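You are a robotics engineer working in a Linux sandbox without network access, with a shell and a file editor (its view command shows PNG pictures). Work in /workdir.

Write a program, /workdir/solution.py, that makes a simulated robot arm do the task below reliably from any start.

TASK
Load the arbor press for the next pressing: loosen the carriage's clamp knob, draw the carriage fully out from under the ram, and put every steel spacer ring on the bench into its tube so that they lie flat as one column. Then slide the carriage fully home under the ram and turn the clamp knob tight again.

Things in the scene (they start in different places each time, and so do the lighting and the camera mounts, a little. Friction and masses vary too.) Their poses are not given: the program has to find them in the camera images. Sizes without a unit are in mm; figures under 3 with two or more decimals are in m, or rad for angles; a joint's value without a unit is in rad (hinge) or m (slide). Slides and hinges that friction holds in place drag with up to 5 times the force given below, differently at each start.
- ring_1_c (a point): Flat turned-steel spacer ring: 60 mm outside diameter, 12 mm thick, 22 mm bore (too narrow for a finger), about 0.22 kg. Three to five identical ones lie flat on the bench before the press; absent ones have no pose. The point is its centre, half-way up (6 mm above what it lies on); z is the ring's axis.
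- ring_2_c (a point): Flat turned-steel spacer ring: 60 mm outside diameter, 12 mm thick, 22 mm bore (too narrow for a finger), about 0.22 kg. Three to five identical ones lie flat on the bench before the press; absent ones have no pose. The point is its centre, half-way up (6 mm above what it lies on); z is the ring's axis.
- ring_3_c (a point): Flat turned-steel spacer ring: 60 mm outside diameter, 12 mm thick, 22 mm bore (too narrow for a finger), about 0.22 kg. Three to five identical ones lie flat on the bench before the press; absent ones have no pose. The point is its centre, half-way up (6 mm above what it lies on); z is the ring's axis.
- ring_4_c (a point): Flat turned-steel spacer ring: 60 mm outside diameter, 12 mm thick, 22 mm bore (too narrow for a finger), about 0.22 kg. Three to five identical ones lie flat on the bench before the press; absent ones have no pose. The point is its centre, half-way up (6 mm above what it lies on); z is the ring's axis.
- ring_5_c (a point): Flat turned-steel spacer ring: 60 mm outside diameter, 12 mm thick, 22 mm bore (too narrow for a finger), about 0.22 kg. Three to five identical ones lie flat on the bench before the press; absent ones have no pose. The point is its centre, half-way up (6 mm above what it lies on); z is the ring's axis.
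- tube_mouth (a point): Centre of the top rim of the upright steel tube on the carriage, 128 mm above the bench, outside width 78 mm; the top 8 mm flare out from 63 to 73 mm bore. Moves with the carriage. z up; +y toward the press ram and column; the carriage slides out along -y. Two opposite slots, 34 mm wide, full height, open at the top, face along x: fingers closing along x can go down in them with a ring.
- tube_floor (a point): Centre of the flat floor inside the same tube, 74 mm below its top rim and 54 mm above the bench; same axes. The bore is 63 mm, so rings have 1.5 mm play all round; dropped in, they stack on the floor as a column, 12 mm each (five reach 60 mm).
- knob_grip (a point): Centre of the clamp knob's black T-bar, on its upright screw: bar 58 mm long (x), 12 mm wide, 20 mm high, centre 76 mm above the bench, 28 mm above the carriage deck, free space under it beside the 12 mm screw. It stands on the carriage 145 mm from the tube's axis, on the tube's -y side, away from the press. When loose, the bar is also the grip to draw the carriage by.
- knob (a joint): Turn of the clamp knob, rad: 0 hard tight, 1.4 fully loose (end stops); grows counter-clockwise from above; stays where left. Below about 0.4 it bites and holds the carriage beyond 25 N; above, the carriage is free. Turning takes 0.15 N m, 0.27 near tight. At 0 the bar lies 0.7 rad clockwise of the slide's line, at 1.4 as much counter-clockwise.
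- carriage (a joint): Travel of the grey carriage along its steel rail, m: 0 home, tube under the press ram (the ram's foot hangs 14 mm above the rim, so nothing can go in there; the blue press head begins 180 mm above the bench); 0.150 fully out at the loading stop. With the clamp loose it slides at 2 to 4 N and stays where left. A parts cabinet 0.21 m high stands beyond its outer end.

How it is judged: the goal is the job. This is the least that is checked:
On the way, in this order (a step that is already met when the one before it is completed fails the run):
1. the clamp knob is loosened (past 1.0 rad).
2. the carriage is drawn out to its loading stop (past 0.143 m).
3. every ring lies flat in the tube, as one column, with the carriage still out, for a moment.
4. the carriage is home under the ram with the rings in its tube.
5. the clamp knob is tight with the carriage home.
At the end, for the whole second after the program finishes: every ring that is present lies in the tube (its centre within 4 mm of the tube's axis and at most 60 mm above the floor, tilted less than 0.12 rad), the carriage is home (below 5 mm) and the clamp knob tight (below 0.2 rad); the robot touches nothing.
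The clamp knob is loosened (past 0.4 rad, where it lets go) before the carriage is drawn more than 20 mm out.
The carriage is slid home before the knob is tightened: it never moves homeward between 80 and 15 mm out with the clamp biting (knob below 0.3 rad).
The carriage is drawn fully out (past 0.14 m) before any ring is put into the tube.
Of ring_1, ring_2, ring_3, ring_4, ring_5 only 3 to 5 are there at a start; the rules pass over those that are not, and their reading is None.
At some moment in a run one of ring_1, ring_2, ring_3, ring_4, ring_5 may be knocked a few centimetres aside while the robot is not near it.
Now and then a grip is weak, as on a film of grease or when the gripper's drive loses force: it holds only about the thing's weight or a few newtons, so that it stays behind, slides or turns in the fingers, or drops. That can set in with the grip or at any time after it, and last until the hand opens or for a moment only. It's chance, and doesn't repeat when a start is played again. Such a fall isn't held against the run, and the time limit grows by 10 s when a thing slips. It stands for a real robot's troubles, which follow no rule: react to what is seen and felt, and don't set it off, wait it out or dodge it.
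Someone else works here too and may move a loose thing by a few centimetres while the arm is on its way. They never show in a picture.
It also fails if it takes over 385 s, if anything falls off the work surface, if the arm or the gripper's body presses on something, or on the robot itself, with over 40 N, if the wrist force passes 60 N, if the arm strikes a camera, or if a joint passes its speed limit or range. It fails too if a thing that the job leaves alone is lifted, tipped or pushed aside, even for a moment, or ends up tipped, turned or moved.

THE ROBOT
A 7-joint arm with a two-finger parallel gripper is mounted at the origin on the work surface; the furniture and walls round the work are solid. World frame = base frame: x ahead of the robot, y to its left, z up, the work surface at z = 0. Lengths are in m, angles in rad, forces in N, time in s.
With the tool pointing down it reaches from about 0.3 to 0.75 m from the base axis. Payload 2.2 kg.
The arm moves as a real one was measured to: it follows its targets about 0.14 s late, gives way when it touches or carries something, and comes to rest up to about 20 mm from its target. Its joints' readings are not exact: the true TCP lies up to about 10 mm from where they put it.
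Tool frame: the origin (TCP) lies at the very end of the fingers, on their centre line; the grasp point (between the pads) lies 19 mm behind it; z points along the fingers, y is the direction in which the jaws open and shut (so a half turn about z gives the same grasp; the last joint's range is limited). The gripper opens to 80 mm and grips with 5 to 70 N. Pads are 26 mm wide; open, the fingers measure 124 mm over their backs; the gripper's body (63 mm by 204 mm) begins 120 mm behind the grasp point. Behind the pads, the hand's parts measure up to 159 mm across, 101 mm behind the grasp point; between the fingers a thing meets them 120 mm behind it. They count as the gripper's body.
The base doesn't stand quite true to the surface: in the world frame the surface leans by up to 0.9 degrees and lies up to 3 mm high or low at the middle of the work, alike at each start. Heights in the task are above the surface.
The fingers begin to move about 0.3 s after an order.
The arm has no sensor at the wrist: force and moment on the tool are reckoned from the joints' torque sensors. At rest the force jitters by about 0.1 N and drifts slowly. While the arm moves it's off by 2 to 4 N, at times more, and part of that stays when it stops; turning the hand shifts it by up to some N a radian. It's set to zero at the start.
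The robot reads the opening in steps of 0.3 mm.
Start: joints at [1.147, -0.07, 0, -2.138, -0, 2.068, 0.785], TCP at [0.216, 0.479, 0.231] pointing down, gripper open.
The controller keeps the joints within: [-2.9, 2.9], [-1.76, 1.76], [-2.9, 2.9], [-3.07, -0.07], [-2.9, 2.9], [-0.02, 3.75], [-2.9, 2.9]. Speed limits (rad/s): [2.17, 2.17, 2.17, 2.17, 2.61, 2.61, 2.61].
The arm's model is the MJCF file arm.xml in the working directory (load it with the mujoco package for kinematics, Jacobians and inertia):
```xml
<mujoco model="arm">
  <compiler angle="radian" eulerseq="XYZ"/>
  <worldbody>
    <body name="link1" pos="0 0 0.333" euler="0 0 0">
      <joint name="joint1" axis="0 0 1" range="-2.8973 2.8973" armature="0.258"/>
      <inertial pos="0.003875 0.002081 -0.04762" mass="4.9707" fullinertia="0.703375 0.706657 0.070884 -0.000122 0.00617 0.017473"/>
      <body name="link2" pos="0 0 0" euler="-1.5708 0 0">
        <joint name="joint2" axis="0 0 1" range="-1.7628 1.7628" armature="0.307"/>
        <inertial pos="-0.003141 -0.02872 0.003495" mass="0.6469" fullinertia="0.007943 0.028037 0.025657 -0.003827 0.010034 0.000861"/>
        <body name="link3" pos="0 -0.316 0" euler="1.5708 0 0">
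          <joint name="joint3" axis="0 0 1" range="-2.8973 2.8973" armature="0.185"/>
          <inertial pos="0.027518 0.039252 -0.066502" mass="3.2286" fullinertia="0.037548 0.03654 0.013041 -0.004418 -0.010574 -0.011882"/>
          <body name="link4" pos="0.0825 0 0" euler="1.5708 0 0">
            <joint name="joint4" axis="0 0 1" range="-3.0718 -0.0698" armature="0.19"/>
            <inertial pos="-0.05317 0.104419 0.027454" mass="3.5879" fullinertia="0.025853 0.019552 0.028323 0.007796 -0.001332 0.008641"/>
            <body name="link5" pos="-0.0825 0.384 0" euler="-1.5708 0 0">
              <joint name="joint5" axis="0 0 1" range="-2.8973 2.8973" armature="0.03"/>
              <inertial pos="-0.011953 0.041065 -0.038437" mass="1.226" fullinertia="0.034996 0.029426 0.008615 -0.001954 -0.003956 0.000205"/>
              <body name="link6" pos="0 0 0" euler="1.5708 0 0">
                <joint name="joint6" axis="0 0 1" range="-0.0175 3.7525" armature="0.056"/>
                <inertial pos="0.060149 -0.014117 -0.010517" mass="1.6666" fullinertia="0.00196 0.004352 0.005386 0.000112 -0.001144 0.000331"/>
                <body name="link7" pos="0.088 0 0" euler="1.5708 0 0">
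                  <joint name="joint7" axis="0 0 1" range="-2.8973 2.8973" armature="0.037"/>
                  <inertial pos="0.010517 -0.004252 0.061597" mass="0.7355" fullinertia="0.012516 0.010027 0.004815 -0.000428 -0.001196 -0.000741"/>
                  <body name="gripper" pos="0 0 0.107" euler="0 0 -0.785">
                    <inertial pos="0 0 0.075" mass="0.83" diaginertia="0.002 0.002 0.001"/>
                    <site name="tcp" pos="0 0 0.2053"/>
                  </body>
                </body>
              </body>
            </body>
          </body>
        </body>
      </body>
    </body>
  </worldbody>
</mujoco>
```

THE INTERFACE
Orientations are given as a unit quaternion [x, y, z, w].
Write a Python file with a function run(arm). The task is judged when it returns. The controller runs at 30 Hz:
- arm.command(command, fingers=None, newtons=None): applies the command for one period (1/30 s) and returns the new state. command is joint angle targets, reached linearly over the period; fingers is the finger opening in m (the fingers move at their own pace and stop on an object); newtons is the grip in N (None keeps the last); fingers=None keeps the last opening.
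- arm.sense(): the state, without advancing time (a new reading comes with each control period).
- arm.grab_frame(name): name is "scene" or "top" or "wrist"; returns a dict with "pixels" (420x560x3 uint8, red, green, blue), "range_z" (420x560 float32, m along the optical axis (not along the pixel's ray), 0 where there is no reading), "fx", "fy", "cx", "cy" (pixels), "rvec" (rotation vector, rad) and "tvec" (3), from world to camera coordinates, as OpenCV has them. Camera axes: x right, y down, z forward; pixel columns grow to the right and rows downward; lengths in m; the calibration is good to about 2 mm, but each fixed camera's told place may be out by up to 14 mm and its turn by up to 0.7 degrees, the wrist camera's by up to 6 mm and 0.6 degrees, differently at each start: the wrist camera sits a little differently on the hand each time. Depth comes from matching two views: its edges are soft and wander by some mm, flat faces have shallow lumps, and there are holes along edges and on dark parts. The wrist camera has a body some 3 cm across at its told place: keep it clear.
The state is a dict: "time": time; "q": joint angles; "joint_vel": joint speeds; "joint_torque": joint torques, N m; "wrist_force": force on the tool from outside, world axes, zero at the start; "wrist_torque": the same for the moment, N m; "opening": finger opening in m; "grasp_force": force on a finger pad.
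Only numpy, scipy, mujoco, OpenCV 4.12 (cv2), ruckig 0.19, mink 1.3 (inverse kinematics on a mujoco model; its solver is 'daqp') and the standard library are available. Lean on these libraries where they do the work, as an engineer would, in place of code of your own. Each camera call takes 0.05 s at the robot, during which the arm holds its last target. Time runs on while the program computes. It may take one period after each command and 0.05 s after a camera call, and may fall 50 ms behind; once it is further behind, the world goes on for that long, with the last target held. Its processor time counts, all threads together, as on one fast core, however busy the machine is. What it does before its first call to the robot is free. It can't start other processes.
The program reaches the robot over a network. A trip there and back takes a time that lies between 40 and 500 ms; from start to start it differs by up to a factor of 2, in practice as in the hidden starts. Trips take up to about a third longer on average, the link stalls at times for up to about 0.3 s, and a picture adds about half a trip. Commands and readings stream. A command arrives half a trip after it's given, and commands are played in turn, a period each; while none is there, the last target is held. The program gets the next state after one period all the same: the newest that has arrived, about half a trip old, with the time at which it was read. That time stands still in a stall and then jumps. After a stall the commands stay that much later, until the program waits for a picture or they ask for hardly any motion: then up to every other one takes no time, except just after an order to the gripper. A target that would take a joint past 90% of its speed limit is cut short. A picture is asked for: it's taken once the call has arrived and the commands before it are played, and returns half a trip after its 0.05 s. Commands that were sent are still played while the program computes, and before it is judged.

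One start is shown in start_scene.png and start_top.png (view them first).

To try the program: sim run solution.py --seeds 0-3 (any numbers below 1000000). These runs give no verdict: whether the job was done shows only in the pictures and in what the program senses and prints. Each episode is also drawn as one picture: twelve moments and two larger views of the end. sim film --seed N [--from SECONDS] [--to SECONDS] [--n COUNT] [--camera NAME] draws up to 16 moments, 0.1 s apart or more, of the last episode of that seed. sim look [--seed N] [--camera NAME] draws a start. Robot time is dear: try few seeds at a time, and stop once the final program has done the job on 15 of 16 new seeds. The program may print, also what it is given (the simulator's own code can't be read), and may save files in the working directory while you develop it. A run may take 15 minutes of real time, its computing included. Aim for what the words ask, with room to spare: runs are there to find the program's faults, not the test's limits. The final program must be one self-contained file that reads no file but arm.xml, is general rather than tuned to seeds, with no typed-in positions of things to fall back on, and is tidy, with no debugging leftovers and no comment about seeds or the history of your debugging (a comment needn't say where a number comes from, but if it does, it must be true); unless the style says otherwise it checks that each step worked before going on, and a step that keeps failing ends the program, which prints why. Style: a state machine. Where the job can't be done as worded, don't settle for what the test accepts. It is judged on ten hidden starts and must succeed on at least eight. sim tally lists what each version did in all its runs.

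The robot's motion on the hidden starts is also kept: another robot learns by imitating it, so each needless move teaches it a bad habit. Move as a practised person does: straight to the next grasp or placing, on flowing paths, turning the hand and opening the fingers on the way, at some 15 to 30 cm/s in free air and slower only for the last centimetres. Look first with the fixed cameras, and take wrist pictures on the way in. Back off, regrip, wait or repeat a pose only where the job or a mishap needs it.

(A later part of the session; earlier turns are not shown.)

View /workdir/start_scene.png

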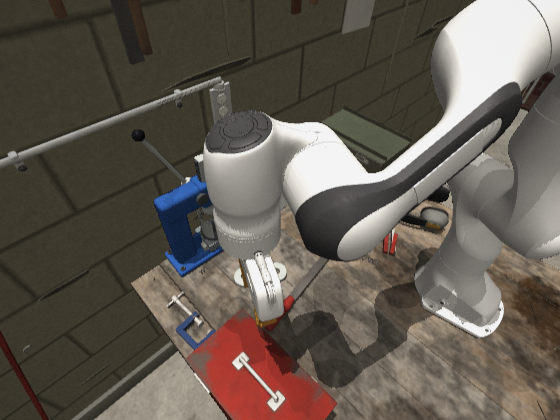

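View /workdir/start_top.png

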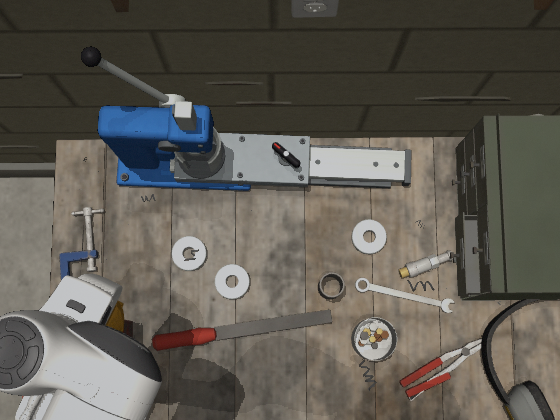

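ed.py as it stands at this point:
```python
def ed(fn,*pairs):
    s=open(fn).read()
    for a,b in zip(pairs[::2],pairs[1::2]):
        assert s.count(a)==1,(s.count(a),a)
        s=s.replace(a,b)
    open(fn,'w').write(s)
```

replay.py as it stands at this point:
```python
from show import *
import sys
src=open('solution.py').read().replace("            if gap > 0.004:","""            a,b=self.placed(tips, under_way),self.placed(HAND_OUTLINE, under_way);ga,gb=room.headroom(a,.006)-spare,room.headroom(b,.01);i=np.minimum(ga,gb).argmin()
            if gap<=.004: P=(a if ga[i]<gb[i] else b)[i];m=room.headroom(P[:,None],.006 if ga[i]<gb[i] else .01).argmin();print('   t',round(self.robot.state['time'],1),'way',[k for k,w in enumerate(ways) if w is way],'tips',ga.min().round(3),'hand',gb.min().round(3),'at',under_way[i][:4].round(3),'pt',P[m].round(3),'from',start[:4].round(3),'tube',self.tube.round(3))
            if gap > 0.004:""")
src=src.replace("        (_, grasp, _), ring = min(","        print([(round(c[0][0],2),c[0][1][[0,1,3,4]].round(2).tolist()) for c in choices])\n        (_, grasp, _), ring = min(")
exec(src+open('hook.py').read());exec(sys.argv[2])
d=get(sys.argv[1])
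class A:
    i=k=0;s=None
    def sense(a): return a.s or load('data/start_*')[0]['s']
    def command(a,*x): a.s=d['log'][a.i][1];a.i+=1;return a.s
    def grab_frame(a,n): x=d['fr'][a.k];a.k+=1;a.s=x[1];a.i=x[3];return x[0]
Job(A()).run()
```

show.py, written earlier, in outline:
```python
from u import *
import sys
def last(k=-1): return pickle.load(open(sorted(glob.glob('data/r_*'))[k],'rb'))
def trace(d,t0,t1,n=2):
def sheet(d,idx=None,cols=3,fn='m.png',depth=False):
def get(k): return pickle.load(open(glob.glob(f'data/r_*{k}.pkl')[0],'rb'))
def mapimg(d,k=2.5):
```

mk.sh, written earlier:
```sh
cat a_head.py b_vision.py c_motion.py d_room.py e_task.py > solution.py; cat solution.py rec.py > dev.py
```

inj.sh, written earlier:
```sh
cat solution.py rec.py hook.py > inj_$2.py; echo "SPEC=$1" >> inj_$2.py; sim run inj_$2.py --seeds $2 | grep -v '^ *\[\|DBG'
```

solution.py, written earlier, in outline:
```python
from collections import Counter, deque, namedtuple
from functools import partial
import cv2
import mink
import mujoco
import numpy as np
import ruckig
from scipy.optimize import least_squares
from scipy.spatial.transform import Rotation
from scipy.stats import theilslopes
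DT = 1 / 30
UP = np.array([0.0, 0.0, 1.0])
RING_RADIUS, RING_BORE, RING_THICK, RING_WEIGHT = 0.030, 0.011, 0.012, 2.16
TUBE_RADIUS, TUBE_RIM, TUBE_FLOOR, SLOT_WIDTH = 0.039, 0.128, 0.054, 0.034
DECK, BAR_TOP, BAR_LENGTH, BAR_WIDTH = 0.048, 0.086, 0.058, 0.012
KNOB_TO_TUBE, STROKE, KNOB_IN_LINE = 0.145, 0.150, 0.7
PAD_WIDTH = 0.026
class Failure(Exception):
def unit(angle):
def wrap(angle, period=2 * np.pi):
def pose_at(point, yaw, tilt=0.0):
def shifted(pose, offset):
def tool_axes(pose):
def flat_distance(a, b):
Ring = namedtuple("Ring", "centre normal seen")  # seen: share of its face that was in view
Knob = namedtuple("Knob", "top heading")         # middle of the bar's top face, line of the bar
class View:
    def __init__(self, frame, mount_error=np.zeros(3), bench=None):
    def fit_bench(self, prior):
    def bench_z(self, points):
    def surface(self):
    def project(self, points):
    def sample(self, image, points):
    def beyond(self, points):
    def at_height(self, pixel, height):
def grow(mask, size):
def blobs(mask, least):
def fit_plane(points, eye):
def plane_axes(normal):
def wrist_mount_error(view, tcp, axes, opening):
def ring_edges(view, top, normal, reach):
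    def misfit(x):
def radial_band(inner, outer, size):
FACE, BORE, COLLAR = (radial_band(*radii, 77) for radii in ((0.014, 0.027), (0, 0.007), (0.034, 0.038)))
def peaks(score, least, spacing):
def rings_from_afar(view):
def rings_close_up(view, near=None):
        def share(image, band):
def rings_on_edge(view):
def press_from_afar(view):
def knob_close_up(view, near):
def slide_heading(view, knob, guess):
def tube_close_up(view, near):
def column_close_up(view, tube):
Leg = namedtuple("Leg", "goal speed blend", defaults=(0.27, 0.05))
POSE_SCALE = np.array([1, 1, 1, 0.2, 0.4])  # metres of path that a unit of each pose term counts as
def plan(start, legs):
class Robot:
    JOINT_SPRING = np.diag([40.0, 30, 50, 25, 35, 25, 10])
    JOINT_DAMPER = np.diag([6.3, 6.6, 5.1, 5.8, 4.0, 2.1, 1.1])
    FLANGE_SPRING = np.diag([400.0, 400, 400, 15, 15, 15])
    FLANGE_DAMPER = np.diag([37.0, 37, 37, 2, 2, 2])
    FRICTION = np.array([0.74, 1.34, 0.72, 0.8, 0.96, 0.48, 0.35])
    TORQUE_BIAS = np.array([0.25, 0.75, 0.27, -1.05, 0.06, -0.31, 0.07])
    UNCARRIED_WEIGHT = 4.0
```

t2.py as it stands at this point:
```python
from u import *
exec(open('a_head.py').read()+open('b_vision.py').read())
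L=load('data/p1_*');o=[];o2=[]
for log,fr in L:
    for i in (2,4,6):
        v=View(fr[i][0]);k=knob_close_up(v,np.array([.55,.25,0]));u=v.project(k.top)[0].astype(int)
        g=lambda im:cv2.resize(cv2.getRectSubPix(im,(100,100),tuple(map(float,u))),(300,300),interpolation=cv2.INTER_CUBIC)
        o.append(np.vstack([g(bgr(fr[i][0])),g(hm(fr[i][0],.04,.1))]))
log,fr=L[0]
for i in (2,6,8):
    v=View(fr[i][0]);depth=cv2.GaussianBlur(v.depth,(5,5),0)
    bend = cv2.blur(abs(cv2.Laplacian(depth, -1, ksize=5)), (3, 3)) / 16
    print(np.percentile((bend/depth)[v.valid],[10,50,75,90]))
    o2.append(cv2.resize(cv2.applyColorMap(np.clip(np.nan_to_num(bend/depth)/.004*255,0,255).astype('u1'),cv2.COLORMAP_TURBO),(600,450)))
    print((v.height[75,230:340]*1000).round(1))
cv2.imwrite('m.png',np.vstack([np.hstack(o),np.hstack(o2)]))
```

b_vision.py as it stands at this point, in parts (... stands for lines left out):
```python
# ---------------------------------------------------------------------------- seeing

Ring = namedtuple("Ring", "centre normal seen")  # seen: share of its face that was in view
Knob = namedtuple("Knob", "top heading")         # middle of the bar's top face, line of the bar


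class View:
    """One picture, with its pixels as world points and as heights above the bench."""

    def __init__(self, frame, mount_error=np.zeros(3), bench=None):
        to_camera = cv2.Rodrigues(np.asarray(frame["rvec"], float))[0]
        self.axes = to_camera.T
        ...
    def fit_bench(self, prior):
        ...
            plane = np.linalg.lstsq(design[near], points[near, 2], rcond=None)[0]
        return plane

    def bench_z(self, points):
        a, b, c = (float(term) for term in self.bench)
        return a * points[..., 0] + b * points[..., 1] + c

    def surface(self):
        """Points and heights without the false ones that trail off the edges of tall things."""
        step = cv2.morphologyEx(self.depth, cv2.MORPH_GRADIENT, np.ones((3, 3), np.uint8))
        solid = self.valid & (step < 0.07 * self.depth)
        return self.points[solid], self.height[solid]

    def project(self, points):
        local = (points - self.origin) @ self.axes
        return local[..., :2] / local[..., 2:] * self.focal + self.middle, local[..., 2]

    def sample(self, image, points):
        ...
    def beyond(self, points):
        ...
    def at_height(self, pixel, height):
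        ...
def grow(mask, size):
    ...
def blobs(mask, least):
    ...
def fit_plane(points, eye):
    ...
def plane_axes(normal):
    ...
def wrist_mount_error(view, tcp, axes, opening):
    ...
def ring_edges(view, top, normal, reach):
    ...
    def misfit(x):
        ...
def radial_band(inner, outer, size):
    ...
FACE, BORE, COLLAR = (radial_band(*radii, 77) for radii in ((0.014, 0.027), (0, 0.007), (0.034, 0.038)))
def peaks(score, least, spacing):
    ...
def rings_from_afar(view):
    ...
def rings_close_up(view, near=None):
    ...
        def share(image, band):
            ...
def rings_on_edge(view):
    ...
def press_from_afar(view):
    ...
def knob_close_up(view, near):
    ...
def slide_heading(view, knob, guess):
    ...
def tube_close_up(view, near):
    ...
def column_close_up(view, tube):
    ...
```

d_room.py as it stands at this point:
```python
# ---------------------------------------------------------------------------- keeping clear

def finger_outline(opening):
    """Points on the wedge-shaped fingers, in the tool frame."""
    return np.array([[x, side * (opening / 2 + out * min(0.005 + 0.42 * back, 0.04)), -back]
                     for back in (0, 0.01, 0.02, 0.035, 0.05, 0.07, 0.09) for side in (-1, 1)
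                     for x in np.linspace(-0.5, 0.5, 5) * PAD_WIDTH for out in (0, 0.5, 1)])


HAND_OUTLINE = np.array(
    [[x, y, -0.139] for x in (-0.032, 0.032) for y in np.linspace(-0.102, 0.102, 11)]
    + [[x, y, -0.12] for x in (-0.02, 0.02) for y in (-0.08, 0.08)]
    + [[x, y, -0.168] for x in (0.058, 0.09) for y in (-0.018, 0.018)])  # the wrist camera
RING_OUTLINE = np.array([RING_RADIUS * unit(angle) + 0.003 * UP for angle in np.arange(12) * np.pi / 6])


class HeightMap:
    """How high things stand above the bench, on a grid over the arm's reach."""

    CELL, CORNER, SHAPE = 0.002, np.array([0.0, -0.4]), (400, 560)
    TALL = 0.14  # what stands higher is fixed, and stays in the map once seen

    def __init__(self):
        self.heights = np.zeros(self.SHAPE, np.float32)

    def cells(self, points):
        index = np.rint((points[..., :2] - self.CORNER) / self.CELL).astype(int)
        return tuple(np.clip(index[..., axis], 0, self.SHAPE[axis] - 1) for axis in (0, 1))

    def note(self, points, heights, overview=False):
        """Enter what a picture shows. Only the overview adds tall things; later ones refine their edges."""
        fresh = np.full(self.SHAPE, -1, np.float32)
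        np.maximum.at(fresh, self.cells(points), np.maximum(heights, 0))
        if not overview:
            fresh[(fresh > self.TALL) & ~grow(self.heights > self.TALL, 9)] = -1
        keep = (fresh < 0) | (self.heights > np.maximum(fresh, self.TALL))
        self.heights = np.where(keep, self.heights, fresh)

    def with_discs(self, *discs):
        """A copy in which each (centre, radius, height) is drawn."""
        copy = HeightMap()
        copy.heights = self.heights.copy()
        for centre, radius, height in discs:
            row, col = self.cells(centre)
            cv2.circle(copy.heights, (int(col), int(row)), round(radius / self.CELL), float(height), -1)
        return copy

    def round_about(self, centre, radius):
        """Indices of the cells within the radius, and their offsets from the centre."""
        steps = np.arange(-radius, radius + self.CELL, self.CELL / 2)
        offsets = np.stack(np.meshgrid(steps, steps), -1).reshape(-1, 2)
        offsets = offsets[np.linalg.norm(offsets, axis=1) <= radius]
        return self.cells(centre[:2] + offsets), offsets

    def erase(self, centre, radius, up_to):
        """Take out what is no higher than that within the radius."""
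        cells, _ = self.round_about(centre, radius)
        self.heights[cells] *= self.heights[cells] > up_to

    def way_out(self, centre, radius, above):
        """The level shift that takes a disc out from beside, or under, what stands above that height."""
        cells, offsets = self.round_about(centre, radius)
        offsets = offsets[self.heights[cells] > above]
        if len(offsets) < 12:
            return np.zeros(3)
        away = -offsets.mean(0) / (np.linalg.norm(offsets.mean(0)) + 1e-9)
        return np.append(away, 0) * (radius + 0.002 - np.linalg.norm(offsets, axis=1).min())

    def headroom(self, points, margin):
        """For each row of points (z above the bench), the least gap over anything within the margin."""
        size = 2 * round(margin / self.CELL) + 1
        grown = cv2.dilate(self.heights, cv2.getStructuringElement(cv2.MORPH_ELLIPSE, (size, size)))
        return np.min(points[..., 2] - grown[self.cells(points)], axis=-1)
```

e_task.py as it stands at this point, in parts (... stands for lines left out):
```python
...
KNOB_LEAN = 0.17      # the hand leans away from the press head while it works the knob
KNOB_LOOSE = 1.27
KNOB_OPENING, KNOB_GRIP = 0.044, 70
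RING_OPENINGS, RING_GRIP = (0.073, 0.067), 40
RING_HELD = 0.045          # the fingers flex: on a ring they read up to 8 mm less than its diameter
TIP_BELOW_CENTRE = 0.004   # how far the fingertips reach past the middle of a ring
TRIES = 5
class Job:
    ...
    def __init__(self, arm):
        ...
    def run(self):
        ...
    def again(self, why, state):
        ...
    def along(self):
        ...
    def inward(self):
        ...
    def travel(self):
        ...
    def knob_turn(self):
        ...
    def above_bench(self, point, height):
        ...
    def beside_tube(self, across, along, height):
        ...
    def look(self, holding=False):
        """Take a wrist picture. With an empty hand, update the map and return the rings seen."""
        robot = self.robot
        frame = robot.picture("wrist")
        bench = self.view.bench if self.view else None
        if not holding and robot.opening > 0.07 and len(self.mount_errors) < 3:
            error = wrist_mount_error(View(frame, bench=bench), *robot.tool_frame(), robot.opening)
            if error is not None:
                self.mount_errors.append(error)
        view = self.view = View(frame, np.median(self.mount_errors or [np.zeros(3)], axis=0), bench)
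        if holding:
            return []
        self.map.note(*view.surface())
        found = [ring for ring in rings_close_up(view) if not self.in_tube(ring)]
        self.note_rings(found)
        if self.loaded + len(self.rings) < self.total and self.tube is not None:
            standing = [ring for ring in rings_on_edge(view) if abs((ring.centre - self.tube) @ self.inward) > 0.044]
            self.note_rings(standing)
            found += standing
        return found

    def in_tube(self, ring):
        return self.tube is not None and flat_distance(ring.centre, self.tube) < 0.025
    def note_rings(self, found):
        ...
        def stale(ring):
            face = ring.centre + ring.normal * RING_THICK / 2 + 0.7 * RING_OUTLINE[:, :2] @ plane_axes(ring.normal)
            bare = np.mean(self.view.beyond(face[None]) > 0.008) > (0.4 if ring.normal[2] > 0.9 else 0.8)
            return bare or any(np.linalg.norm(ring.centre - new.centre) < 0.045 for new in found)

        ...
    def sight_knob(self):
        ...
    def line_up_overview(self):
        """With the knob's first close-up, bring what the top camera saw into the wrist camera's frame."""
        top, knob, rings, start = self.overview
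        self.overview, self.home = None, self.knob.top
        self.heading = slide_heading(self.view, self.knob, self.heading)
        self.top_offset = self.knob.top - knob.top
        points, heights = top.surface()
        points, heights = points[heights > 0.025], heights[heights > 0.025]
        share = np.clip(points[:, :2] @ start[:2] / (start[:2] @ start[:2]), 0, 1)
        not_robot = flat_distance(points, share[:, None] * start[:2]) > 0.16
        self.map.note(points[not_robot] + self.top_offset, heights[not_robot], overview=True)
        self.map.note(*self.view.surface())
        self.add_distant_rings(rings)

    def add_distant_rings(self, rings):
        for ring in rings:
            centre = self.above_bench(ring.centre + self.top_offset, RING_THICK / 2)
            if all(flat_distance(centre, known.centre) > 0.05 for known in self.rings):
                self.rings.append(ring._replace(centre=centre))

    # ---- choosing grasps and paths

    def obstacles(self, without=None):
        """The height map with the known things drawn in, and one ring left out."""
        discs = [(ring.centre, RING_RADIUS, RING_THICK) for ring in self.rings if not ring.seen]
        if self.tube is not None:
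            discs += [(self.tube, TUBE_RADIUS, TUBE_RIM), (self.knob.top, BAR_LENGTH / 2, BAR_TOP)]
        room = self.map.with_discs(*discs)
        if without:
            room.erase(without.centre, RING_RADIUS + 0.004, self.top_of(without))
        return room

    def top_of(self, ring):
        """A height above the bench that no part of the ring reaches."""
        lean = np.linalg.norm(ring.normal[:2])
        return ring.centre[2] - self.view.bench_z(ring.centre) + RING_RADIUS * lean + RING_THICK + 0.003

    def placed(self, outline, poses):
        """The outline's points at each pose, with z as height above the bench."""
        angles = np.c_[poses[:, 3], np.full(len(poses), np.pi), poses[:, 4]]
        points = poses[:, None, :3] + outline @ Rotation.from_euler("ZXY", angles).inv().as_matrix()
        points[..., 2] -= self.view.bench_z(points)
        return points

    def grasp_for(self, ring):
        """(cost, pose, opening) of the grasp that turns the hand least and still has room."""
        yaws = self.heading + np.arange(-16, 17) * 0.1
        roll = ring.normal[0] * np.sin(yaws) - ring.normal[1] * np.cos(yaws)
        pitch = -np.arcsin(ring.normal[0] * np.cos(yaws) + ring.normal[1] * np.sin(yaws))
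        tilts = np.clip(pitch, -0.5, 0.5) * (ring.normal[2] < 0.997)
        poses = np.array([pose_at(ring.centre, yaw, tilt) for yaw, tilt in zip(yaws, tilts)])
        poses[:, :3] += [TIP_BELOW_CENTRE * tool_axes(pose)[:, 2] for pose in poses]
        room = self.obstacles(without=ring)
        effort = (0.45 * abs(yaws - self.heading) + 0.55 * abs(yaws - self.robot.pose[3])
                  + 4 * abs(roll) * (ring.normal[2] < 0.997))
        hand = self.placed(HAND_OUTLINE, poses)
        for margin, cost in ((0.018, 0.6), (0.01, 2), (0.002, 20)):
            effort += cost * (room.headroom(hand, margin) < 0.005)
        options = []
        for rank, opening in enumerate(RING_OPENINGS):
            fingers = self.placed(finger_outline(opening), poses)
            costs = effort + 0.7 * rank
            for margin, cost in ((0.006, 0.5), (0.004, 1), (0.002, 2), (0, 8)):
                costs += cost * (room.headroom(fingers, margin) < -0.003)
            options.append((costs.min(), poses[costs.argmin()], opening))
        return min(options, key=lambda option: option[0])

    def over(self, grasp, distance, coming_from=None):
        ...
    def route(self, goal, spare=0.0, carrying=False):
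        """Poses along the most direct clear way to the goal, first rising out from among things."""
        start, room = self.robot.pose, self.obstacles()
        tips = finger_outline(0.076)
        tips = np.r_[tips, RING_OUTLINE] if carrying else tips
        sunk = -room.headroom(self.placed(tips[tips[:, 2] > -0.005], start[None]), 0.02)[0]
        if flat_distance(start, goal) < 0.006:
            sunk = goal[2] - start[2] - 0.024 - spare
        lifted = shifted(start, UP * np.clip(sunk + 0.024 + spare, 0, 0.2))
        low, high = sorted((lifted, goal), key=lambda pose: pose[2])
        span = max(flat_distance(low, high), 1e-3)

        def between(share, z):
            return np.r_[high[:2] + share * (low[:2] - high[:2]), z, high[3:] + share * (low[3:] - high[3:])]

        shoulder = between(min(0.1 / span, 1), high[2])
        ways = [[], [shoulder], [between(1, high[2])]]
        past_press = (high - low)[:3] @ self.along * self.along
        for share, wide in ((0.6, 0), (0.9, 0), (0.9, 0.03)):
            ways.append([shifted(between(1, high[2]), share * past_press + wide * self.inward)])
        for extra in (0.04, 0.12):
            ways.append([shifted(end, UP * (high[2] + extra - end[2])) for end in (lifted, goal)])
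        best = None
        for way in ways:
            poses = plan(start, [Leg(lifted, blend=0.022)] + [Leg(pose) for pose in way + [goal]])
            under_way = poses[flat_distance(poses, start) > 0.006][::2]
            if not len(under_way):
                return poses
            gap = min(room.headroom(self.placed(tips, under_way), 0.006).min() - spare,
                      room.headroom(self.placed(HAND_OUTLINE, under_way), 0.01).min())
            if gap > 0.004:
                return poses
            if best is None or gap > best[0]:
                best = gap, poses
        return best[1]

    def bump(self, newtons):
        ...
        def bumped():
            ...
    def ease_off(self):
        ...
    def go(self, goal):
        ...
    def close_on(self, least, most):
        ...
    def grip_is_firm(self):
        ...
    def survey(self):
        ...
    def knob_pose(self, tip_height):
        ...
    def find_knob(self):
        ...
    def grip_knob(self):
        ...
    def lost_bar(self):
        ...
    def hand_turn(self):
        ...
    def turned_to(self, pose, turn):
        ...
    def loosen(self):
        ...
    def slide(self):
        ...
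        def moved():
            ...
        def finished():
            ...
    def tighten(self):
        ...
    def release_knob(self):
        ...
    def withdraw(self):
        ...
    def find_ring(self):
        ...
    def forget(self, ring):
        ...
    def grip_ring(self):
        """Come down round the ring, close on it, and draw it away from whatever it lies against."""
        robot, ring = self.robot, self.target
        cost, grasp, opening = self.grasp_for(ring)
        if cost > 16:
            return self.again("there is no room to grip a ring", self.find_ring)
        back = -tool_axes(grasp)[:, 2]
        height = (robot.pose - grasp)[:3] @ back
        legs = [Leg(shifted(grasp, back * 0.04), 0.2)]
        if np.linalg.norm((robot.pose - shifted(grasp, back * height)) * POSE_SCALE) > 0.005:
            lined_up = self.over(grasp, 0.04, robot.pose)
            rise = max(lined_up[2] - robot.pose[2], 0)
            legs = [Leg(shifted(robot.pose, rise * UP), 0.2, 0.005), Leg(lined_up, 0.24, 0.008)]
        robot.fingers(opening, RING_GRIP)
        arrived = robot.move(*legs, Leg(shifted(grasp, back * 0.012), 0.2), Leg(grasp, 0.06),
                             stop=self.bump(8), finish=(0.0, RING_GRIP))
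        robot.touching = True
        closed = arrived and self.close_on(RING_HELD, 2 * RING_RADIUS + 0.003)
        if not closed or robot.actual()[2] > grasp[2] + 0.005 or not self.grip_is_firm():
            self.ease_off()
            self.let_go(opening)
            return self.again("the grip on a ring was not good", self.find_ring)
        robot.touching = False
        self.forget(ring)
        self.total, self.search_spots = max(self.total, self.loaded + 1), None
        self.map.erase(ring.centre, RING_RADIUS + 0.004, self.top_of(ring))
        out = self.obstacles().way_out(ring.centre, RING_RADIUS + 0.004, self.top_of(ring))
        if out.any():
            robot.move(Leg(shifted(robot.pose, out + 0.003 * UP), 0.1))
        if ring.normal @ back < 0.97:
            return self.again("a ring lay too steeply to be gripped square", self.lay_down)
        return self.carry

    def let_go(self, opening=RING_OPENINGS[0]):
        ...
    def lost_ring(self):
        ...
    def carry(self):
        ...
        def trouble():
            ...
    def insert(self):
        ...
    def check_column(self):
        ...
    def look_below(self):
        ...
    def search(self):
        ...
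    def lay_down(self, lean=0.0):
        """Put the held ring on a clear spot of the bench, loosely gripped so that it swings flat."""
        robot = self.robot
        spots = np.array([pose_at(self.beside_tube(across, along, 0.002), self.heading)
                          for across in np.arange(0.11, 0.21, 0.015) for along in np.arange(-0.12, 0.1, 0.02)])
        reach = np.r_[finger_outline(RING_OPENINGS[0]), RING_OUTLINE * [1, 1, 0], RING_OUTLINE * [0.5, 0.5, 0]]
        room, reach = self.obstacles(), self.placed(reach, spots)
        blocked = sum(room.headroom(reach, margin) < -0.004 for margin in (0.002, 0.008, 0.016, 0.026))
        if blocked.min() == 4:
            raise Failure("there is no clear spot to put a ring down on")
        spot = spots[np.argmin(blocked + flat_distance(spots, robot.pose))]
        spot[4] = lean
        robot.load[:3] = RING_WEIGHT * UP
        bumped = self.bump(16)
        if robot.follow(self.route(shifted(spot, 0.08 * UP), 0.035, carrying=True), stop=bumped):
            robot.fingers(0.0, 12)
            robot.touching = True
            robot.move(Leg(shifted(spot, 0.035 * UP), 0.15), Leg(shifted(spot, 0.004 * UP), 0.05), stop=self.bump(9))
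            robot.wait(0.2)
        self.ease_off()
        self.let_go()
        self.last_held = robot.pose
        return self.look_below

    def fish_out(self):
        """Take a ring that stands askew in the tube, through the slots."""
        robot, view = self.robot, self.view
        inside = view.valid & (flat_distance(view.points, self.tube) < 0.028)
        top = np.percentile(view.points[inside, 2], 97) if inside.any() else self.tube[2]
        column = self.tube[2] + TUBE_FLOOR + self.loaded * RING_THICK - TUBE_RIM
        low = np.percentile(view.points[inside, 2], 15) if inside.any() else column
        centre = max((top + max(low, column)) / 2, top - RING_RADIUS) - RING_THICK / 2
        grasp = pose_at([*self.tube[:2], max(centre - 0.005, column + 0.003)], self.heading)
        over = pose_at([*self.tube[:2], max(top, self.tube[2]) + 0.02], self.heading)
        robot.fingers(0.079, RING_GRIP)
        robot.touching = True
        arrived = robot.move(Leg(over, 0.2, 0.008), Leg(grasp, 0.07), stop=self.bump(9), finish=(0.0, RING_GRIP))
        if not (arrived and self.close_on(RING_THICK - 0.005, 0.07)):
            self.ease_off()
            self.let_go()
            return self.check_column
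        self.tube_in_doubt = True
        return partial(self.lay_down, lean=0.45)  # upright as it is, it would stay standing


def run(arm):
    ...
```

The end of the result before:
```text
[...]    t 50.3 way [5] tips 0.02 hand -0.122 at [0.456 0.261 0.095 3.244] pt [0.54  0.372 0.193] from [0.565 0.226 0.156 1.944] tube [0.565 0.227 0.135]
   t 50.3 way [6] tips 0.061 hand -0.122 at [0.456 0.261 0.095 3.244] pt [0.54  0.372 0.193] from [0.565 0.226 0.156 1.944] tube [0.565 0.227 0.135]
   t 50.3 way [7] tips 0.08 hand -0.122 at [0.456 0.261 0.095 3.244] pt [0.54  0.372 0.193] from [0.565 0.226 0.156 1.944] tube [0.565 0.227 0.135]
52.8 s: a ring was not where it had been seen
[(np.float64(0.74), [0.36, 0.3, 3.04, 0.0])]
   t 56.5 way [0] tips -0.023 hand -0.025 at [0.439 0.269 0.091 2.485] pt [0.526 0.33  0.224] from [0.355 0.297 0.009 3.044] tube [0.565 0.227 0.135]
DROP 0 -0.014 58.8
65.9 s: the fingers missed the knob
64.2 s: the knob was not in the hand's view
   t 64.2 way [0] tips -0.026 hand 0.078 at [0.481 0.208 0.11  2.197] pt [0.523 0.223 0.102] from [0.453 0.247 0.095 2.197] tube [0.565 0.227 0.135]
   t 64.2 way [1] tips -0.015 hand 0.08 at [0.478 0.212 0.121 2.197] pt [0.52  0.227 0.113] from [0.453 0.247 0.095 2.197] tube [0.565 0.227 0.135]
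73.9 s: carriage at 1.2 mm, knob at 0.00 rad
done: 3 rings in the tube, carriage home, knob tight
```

```bash
cd /workdir; python - <<'E'
from ed import ed
ed('b_vision.py','''    def surface(self):
        """Points and heights without the false ones that trail off the edges of tall things."""
        step = cv2.morphologyEx(self.depth, cv2.MORPH_GRADIENT, np.ones((3, 3), np.uint8))
        solid = self.valid & (step < 0.07 * self.depth)
''','''    def surface(self, rings=()):
        """Points and heights, less those of the rings and the false ones that trail off tall edges."""
        step = cv2.morphologyEx(self.depth, cv2.MORPH_GRADIENT, np.ones((3, 3), np.uint8))
        covered = np.zeros(self.depth.shape, np.uint8)
        for ring in rings:
            edge = ring.centre + (RING_RADIUS + 0.002) * CIRCLE[:, :2] @ plane_axes(ring.normal)
            half = ring.normal * RING_THICK / 2
            pixels, depth = self.project(np.r_[edge + half, edge - half])
            if depth.min() > 0.1:
                cv2.fillConvexPoly(covered, cv2.convexHull(np.rint(pixels).astype(np.int32)), 1)
        solid = self.valid & (step < 0.07 * self.depth) & ~grow(covered, 3)
''','''Knob = namedtuple("Knob", "top heading")         # middle of the bar's top face, line of the bar
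''','''Knob = namedtuple("Knob", "top heading")         # middle of the bar's top face, line of the bar
CIRCLE = np.array([unit(angle) for angle in np.linspace(0, 2 * np.pi, 24, endpoint=False)])
''')
ed('d_room.py',"np.array([RING_RADIUS * unit(angle) + 0.003 * UP for angle in np.arange(12) * np.pi / 6])","RING_RADIUS * CIRCLE + 0.003 * UP",
'''        copy.heights = self.heights.copy()
        for centre, radius, height in discs:
            row, col = self.cells(centre)
            cv2.circle(copy.heights, (int(col), int(row)), round(radius / self.CELL), float(height), -1)
        return copy
''','''        for centre, radius, height in sorted(discs, key=lambda disc: disc[2]):
            row, col = self.cells(centre)
            cv2.circle(copy.heights, (int(col), int(row)), round(radius / self.CELL), float(height), -1)
        copy.heights = np.maximum(copy.heights, self.heights)
        return copy
''')
s=open('e_task.py').read()
a=s.index("    def obstacles");b=s.index("    def placed")
s=s[:a]+'''    def obstacles(self, without=None):
        """The height map with the tube, the knob and the rings (but for one) drawn in."""
        discs = [(ring.centre, RING_RADIUS, self.top_of(ring)) for ring in self.rings if ring is not without]
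        if self.tube is not None:
            discs += [(self.tube, TUBE_RADIUS, TUBE_RIM), (self.knob.top, BAR_LENGTH / 2, BAR_TOP)]
        return self.map.with_discs(*discs)

    def top_of(self, ring):
        """Height above the bench of a ring's highest point."""
        reach = RING_RADIUS * np.linalg.norm(ring.normal[:2]) + RING_THICK / 2 * abs(ring.normal[2])
        return ring.centre[2] + reach - self.view.bench_z(ring.centre)

'''+s[b:]
open('e_task.py','w').write(s)
ed('e_task.py','''        self.map.note(*view.surface())
''','','''            found += standing
''','''            found += standing
        for ring in found:
            self.map.erase(ring.centre, RING_RADIUS + 0.005, self.top_of(ring) + 0.008)
        self.map.note(*view.surface(self.rings))
''','''        self.map.note(*self.view.surface())
        self.add_distant_rings(rings)
''','''        self.add_distant_rings(rings)
        for ring in self.rings:
            self.map.erase(ring.centre, RING_RADIUS + 0.01, 2 * RING_THICK)
        self.map.note(*self.view.surface(self.rings))
''',
'''        self.map.erase(ring.centre, RING_RADIUS + 0.004, self.top_of(ring))
        out = self.obstacles().way_out(ring.centre, RING_RADIUS + 0.004, self.top_of(ring))
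''','''        out = self.obstacles().way_out(ring.centre, RING_RADIUS + 0.004, self.top_of(ring) + 0.008)
''',
"        tilts = np.clip(pitch, -0.5, 0.5) * (ring.normal[2] < 0.997)\n","        tilts = np.clip(pitch, -0.45, 0.45) * (UPRIGHT < ring.normal[2] < FLAT)\n",
"4 * abs(roll) * (ring.normal[2] < 0.997))","5 * abs(roll) * (ring.normal[2] < FLAT))",
"TRIES = 5","FLAT, UPRIGHT = 0.997, 0.35  # bounds on the upward part of a ring's axis\nTRIES = 5",
"        hand = self.placed(HAND_OUTLINE, poses)\n","        hand = self.placed(np.r_[HAND_OUTLINE, HAND_OUTLINE - 0.035 * UP, HAND_OUTLINE - 0.07 * UP], poses)\n",
'''            return self.again("a ring lay too steeply to be gripped square", self.lay_down)
''','''            lean = TOPPLING_LEAN if ring.normal[2] < UPRIGHT else 0.0
            return self.again("a ring stood too steeply to be gripped square", partial(self.lay_down, lean))
''',"partial(self.lay_down, lean=0.45)  # upright as it is, it would stay standing","partial(self.lay_down, TOPPLING_LEAN)",
"FLAT, UPRIGHT =","TOPPLING_LEAN = 0.45       # an upright ring is put down leaning, so that it falls flat\nFLAT, UPRIGHT =",
'''            gap = min(room.headroom(self.placed(tips, under_way), 0.006).min() - spare,
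                      room.headroom(self.placed(HAND_OUTLINE, under_way), 0.01).min())
''','''            hand = self.placed(HAND_OUTLINE, under_way)
            gap = min(room.headroom(self.placed(tips, under_way), 0.006).min() - spare,
                      room.headroom(hand, 0.01).min())
''','''            if best is None or gap > best[0]:
                best = gap, poses
''','''            if (best is None or gap > best[0]) and room.headroom(hand, 0).min() > 0:
                best = gap, poses
        if best is None:
            raise Failure("there is no clear way for the hand")
''',
"reach = np.r_[finger_outline(RING_OPENINGS[0]), RING_OUTLINE * [1, 1, 0], RING_OUTLINE * [0.5, 0.5, 0]]","reach = np.r_[finger_outline(RING_OPENINGS[0]), HAND_OUTLINE, RING_RADIUS * CIRCLE, 0.5 * RING_RADIUS * CIRCLE]",
"0.7 * RING_OUTLINE[:, :2] @","0.02 * CIRCLE[:, :2] @")
E
sh mk.sh; for k in "261456 OFFS+=[(.03,.012),(.018,-.01),(0,.022),(.01,-.035)]" "583242 OFFS+=[(.012,0),(.025,.008),(0,-.014),(.01,.016)]" "235753 pass" "316627 pass" "541314 pass"; do python replay.py $k 2>&1 | grep -v "way \[0\]" | sed 's/np.float64//g'| cut -c1-230| head -12; echo; done
```

```text
11.2 s: carriage at 150.2 mm, knob at 1.27 rad
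[((0.41), [0.41, 0.17, 1.38, 0.0]), ((0.26), [0.42, 0.06, 1.98, 0.0]), ((0.26), [0.4, 0.38, 1.98, 0.0])]
DROP 0.03 0.012 18.7
[((0.0), [0.38, 0.25, 1.48, 0.0]), ((0.0), [0.4, 0.38, 1.48, 0.0]), ((0.1), [0.41, 0.17, 1.38, 0.0])]
DROP 0.018 -0.01 29.3
[((0.0), [0.4, 0.38, 1.48, 0.0]), ((0.1), [0.41, 0.17, 1.38, 0.0])]
DROP 0 0.022 38.7
[((0.7), [0.46, 0.35, 1.38, 0.0])]
   t 41.4 way [1] tips 0.001 hand 0.077 at [0.478 0.31  0.125 1.408] pt [0.522 0.289 0.129] from [0.547 0.188 0.167 1.484] tube [0.554 0.258 0.134]
DROP 0.01 -0.035 48.0
[((0.7), [0.45, 0.17, 0.78, -0.0])]
61.0 s: ring 3 placed

10.0 s: carriage at 151.3 mm, knob at 1.27 rad
[((0.26), [0.42, 0.07, 2.14, 0.0]), ((0.26), [0.4, 0.38, 2.14, 0.0]), ((0.26), [0.34, 0.31, 2.14, 0.0])]
13.3 s: a ring was not where it had been seen
[((0.22), [0.4, 0.38, 2.14, 0.0]), ((0.22), [0.34, 0.31, 2.14, 0.0])]
   t 18.5 way [1] tips -0.097 hand -0.085 at [0.473 0.312 0.136 1.919] pt [0.522 0.344 0.165] from [0.397 0.383 0.01  2.144] tube [0.565 0.226 0.135]
   t 18.5 way [2] tips -0.076 hand -0.033 at [0.479 0.307 0.157 1.901] pt [0.529 0.338 0.186] from [0.397 0.383 0.01  2.144] tube [0.565 0.226 0.135]
DROP 0.012 0 22.1
[((0.0), [0.34, 0.31, 1.64, 0.0])]
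DROP 0.025 0.008 30.9
33.5 s: a ring stood askew in the tube
[((1.68), [0.42, 0.26, 3.24, 0.0]), ((0.0), [0.42, 0.07, 1.64, 0.0])]
46.5 s: a ring was not where it had been seen

11.0 s: carriage at 150.9 mm, knob at 1.26 rad
[((0.51), [0.4, 0.18, 1.33, 0.0]), ((0.26), [0.42, 0.07, 2.03, 0.0]), ((0.26), [0.4, 0.38, 2.03, 0.0]), ((0.26), [0.35, 0.31, 2.03, -0.0]), ((0.26), [0.41, 0.27, 2.03, -0.0])]
13.6 s: a ring was not where it had been seen
[((0.22), [0.34, 0.31, 2.03, 0.0]), ((0.48), [0.4, 0.18, 1.33, 0.0]), ((0.22), [0.4, 0.27, 2.03, 0.0]), ((0.22), [0.4, 0.37, 2.03, 0.0])]
17.7 s: a ring was not where it had been seen
[((0.22), [0.4, 0.27, 2.03, 0.0]), ((0.22), [0.4, 0.38, 2.03, 0.0]), ((0.48), [0.4, 0.18, 1.33, 0.0])]
29.4 s: a ring did not go down the tube
32.2 s: a ring could not be carried safely
30.5 s: the knob was not seen from over the deck
36.2 s: the fingers missed the knob
39.1 s: the knob was not in the hand's view
44.4 s: the fingers missed the knob

10.8 s: carriage at 150.6 mm, knob at 1.27 rad
[((0.69), [0.4, 0.17, 2.63, 0.0]), ((0.26), [0.44, 0.08, 2.13, 0.0]), ((0.26), [0.4, 0.25, 2.13, 0.0]), ((0.26), [0.34, 0.31, 2.13, -0.0])]
19.1 s: ring 1 placed
[((0.0), [0.34, 0.31, 1.63, 0.0]), ((0.0), [0.4, 0.25, 1.63, 0.0]), ((0.4), [0.4, 0.17, 1.23, 0.0])]
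21.8 s: a ring was not where it had been seen
[((0.0), [0.34, 0.31, 1.63, 0.0]), ((0.4), [0.4, 0.17, 1.23, 0.0])]
25.7 s: a ring was not where it had been seen
[((0.4), [0.4, 0.17, 1.23, 0.0])]
37.5 s: a ring did not go down the tube
40.4 s: a ring could not be carried safely
38.5 s: the knob was not seen from over the deck
44.0 s: the fingers missed the knob

10.3 s: carriage at 150.5 mm, knob at 1.28 rad
[((0.49), [0.42, 0.17, 2.3, 0.0]), ((0.26), [0.42, 0.06, 2.0, 0.0]), ((0.26), [0.4, 0.38, 2.0, 0.0]), ((0.26), [0.35, 0.31, 2.0, 0.0]), ((0.26), [0.4, 0.27, 2.0, 0.0])]
   t 10.3 way [1] tips 0.023 hand -0.317 at [0.54  0.092 0.116 2.062] pt [0.625 0.148 0.253] from [0.547 0.094 0.069 2.067] tube [0.558 0.236 0.135]
   t 10.3 way [2] tips 0.023 hand -0.317 at [0.54  0.092 0.116 2.062] pt [0.625 0.148 0.253] from [0.547 0.094 0.069 2.067] tube [0.558 0.236 0.135]
   t 10.3 way [3] tips 0.024 hand -0.317 at [0.54  0.093 0.116 2.062] pt [0.625 0.15  0.253] from [0.547 0.094 0.069 2.067] tube [0.558 0.236 0.135]
   t 10.3 way [4] tips 0.024 hand -0.317 at [0.54  0.094 0.116 2.062] pt [0.625 0.15  0.253] from [0.547 0.094 0.069 2.067] tube [0.558 0.236 0.135]
   t 10.3 way [5] tips 0.023 hand -0.317 at [0.539 0.094 0.116 2.063] pt [0.625 0.15  0.253] from [0.547 0.094 0.069 2.067] tube [0.558 0.236 0.135]
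   t 10.3 way [6] tips 0.063 hand -0.278 at [0.54  0.092 0.155 2.062] pt [0.625 0.148 0.293] from [0.547 0.094 0.069 2.067] tube [0.558 0.236 0.135]
   t 10.3 way [7] tips 0.071 hand -0.202 at [0.54  0.092 0.23  2.062] pt [0.625 0.148 0.368] from [0.547 0.094 0.069 2.067] tube [0.558 0.236 0.135]
13.3 s: a ring was not where it had been seen
[((0.22), [0.4, 0.26, 2.0, 0.0]), ((0.48), [0.42, 0.17, 1.3, 0.0]), ((0.22), [0.4, 0.38, 2.0, 0.0]), ((0.22), [0.34, 0.31, 2.0, 0.0])]
17.2 s: a ring was not where it had been seen
```

```bash
cd /workdir; cat > t5.py <<'E'
from show import *
from solution import *
o=[];seen=set()
for fn in sorted(glob.glob('data/r_*')):
    d=pickle.load(open(fn,'rb'));f=d['fr'][0][0];key=tuple(np.round(f['tvec'],4))
    if key in seen:continue
    seen.add(key);v=View(f);P,h=v.surface();m=HeightMap();k=(h>.025)&(h<CAP);m.note(P[k],h[k],True)
    o.append(cv2.applyColorMap(np.clip(m.heights[380:130:-1,500:130:-1]/.6*255,0,255).astype('u1'),cv2.COLORMAP_TURBO))
cv2.imwrite('m.png',np.vstack([np.hstack(o[i:i+4]) for i in (0,4,8,12)]))
E
(echo CAP=9; cat t5.py) | python -
```

View /workdir/m.png

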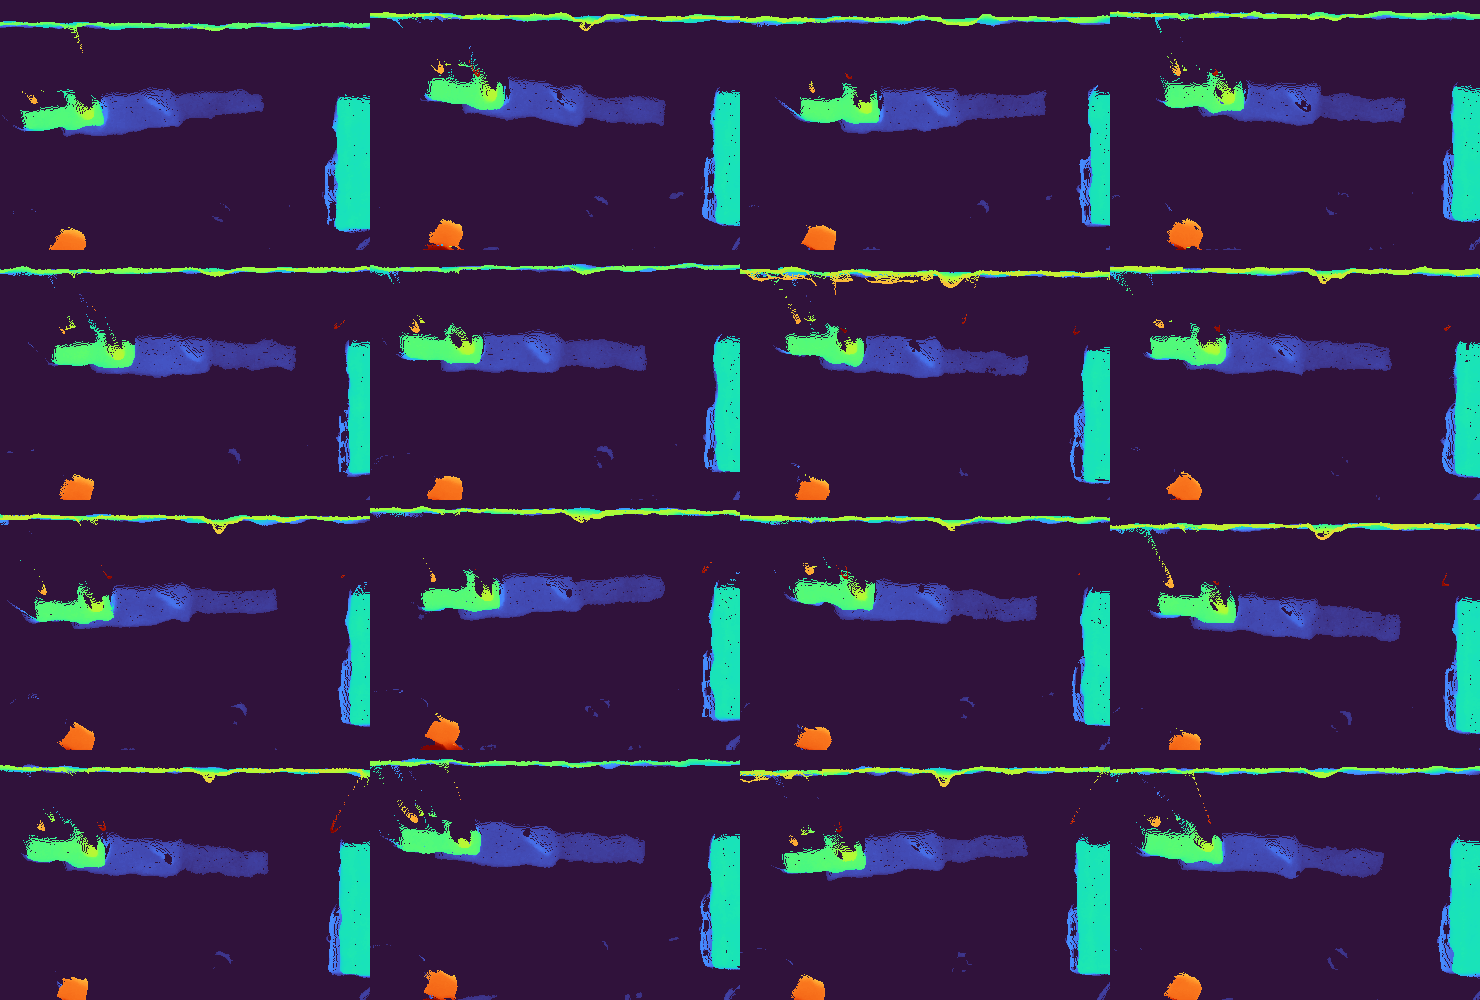

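```bash
cd /workdir; python -c "
from show import *
from solution import *
from scipy.spatial import cKDTree
f=load('data/p1_*')[0][1][-1][0];v=View(f);P,h=v.surface();k=(P[:,0]>.55)&(P[:,0]<.68)&(P[:,2]>.45)&(P[:,1]<.5);Q=P[k]
im=bgr(f);px=v.project(Q)[0].astype(int);im2=im.copy();im2[px[:,1],px[:,0]]=(255,0,255);cv2.imwrite('m.png',cv2.resize(np.hstack([im,im2]),None,fx=1.6,fy=1.6))
for y in np.arange(-.1,.5,.05):
  m=(Q[:,1]>y)&(Q[:,1]<y+.05)
  if m.sum()>3:print(round(y,2),m.sum(),'xmin',np.percentile(Q[m,0],5).round(3),'zmin',np.percentile(Q[m,2],2).round(3))
for key in ('235753','316627','583242'):
  d=get(key);v=View(d['fr'][0][0]);P,h=v.surface();T=np.r_[Q,P[(P[:,0]>.55)&(h>.5)]];t=cKDTree(T);best=[]
  for l in d['log'][::5]:
    fk(l[1]['q']);p=D.xpos[7];z=D.xmat[7].reshape(3,3)[:,2];best.append((t.query([p-z*.03,p,p+z*.06,D.xpos[6]])[0].min(),l[2][2]))
  print(key,min(best))
"
```

View /workdir/m.png

```text
0.35 970 xmin 0.609 zmin 0.521
0.4 16 xmin 0.673 zmin 0.52
235753 (np.float64(0.14048972228665496), np.float64(0.1572355542922515))
316627 (np.float64(0.135741157247523), np.float64(0.15228123216217604))
583242 (np.float64(0.11231136879074037), np.float64(0.15626336905341126))
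```

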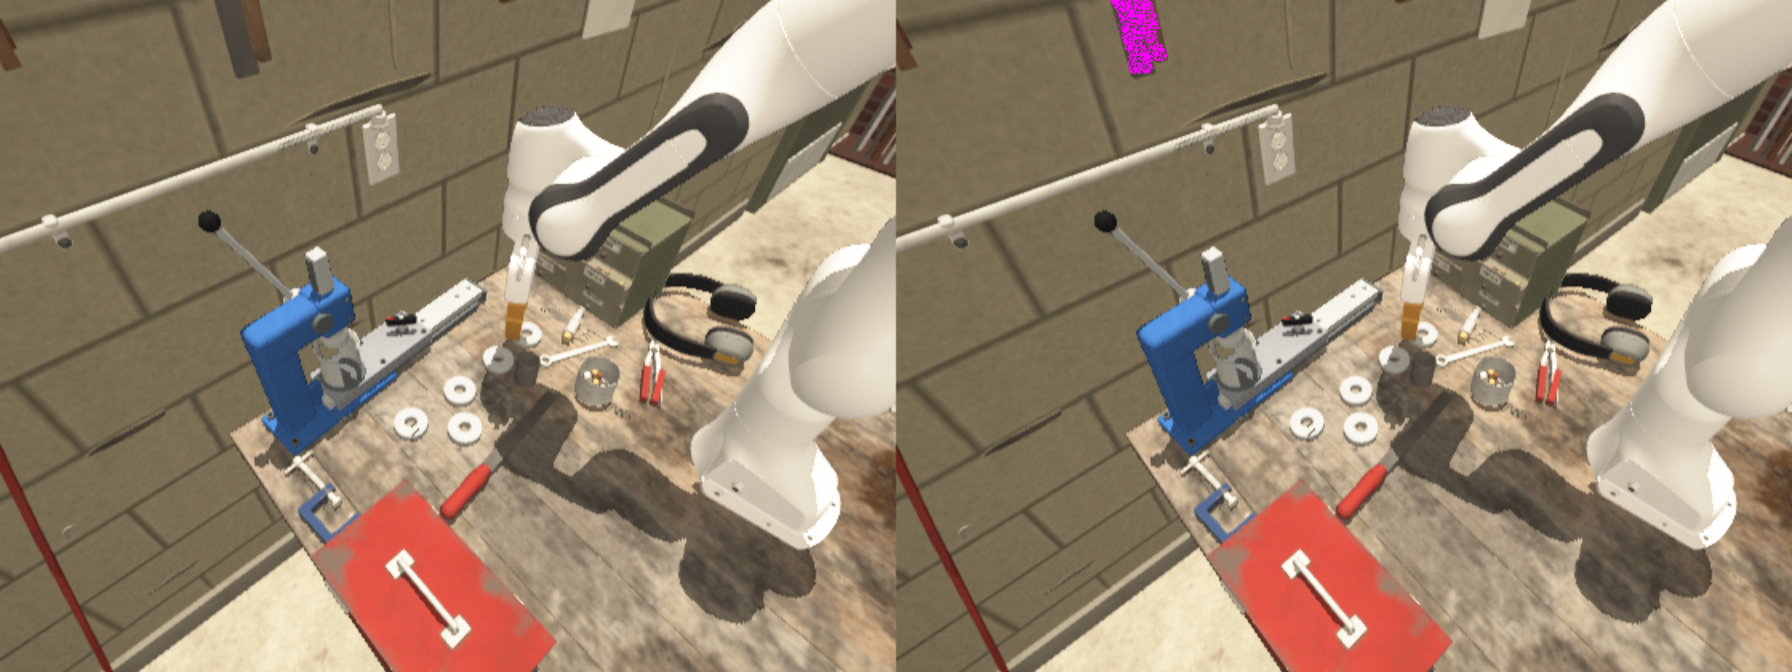

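```bash
cd /workdir; python - <<'E'
from ed import ed
ed('e_task.py','''        for extra in (0.04, 0.12):
            ways.append([shifted(end, UP * (high[2] + extra - end[2])) for end in (lifted, goal)])
''','''        ways.append([shifted(end, UP * (high[2] + 0.04 - end[2])) for end in (lifted, goal)])
''','''        points, heights = points[heights > 0.025], heights[heights > 0.025]
        share = np.clip(points[:, :2] @ start[:2] / (start[:2] @ start[:2]), 0, 1)
        not_robot = flat_distance(points, share[:, None] * start[:2]) > 0.16
        self.map.note(points[not_robot] + self.top_offset, heights[not_robot], overview=True)
''','''        standing = (heights > 0.025) & (heights < 0.4)  # lower is noise, higher hangs above the hand's way
        points, heights = points[standing], heights[standing]
        share = np.clip(points[:, :2] @ start[:2] / (start[:2] @ start[:2]), 0, 1)
        not_robot = flat_distance(points, share[:, None] * start[:2]) > 0.16
        self.map.note(points[not_robot] + self.top_offset, heights[not_robot], overview=True)
''')
E
sh mk.sh; sh inj.sh "[];OFFS+=[(.025,.008),(.024,.006),(.026,-.008)]" 14; sh inj.sh "[];OFFS+=[(.025,.008),(.022,.0),(.026,-.008),(-.02,.005)]" 16
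```

```text
seed 14: ran (52.13 s, 1.47 s of it while the program computed)
  peaks (forces smoothed over 0.04 s; joint_speed as a share of its limit): {'wrist_N': 22.8, 'joint_speed': 0.53}; upsets: ['ring_4 knocked at 50.5 s']
  printed:
    10.0 s: carriage at 151.3 mm, knob at 1.27 rad
    DROP 0.025 0.008 15.8
    18.4 s: a ring stood askew in the tube
    DROP 0.024 0.006 30.7
    DROP 0.026 -0.008 39.7
    49.3 s: carriage at 1.1 mm, knob at 0.01 rad
    done: 3 rings in the tube, carriage home, knob tight
    survey@0.0 find_knob@0.9 grip_knob@3.5 loosen@5.5 slide@6.9 release_knob@8.7 find_ring@10.0 grip_ring@12.0 carry@13.5 insert@15.8 look_below@17.1 check_column@17.1 fish_out@18.4 lay_down@20.7 look_below@23.2 check_column@23.2 find_ring@24.4 grip_ring@26.8 carry@28.3 insert@30.7 look_below@31.9 check_column@31.9 find_ring@33.3 grip_ring@35.8 carry@37.3 insert@39.7 look_below@41.0 check_column@41.0 grip_knob@42.2 slide@44.5 tighten@46.3 release_knob@48.1 withdraw@49.3
    total 3 mount [[-0.7116 -1.6536 -0.0011]
    /workdir/data/r_1799221711799420386.pkl
seed 14 drawn, picture: /workdir/pics/film_27_14.png
1 run
seed 16: ran (84.83 s, 2.76 s of it while the program computed)
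  peaks (forces smoothed over 0.04 s; joint_speed as a share of its limit): {'wrist_N': 22.57, 'joint_speed': 0.54}; upsets: ['ring_1 was moved 20 mm at 1.9 s']
  printed:
    10.7 s: carriage at 150.5 mm, knob at 1.28 rad
    DROP 0.025 0.008 16.9
    19.5 s: a ring stood askew in the tube
    DROP 0.022 0.0 32.7
    DROP 0.026 -0.008 41.8
    44.4 s: a ring stood askew in the tube
    DROP -0.02 0.005 54.3
    64.7 s: ring 4 placed
    73.0 s: ring 5 placed
    82.0 s: carriage at -0.0 mm, knob at 0.01 rad
    done: 5 rings in the tube, carriage home, knob tight
    survey@0.0 find_knob@1.1 grip_knob@3.7 loosen@5.8 slide@7.3 release_knob@9.3 find_ring@10.7 grip_ring@12.8 carry@14.3 insert@16.9 look_below@18.2 check_column@18.2 fish_out@19.5 lay_down@21.9 look_below@24.4 check_column@25.4 find_ring@26.9 grip_ring@29.0 carry@30.5 insert@32.7 look_below@34.0 check_column@34.0 find_ring@35.4 grip_ring@37.3 carry@39.4 insert@41.8 look_below@43.0 check_column@43.0 fish_out@44.4 check_column@46.9 find_ring@48.5 grip_ring@50.5 carry@52.1 insert@54.3 look_below@55.5 check_column@55.5 find_ring@56.9 grip_ring@59.1 carry@60.7 insert@63.0 find_ring@64.7 grip_ring@67.1 carry@68.9 insert@71.3 find_ring@73.0 check_column@73.0 grip_knob@74.6 slide@77.0 tighten@79.0 release_knob@80.7 withdraw@82.0
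    total 5 mount [[ 1.2742 -3.261   2.3499]
    /workdir/data/r_1799221797983086539.pkl
seed 16 drawn, picture: /workdir/pics/film_28_16.png
1 run
```

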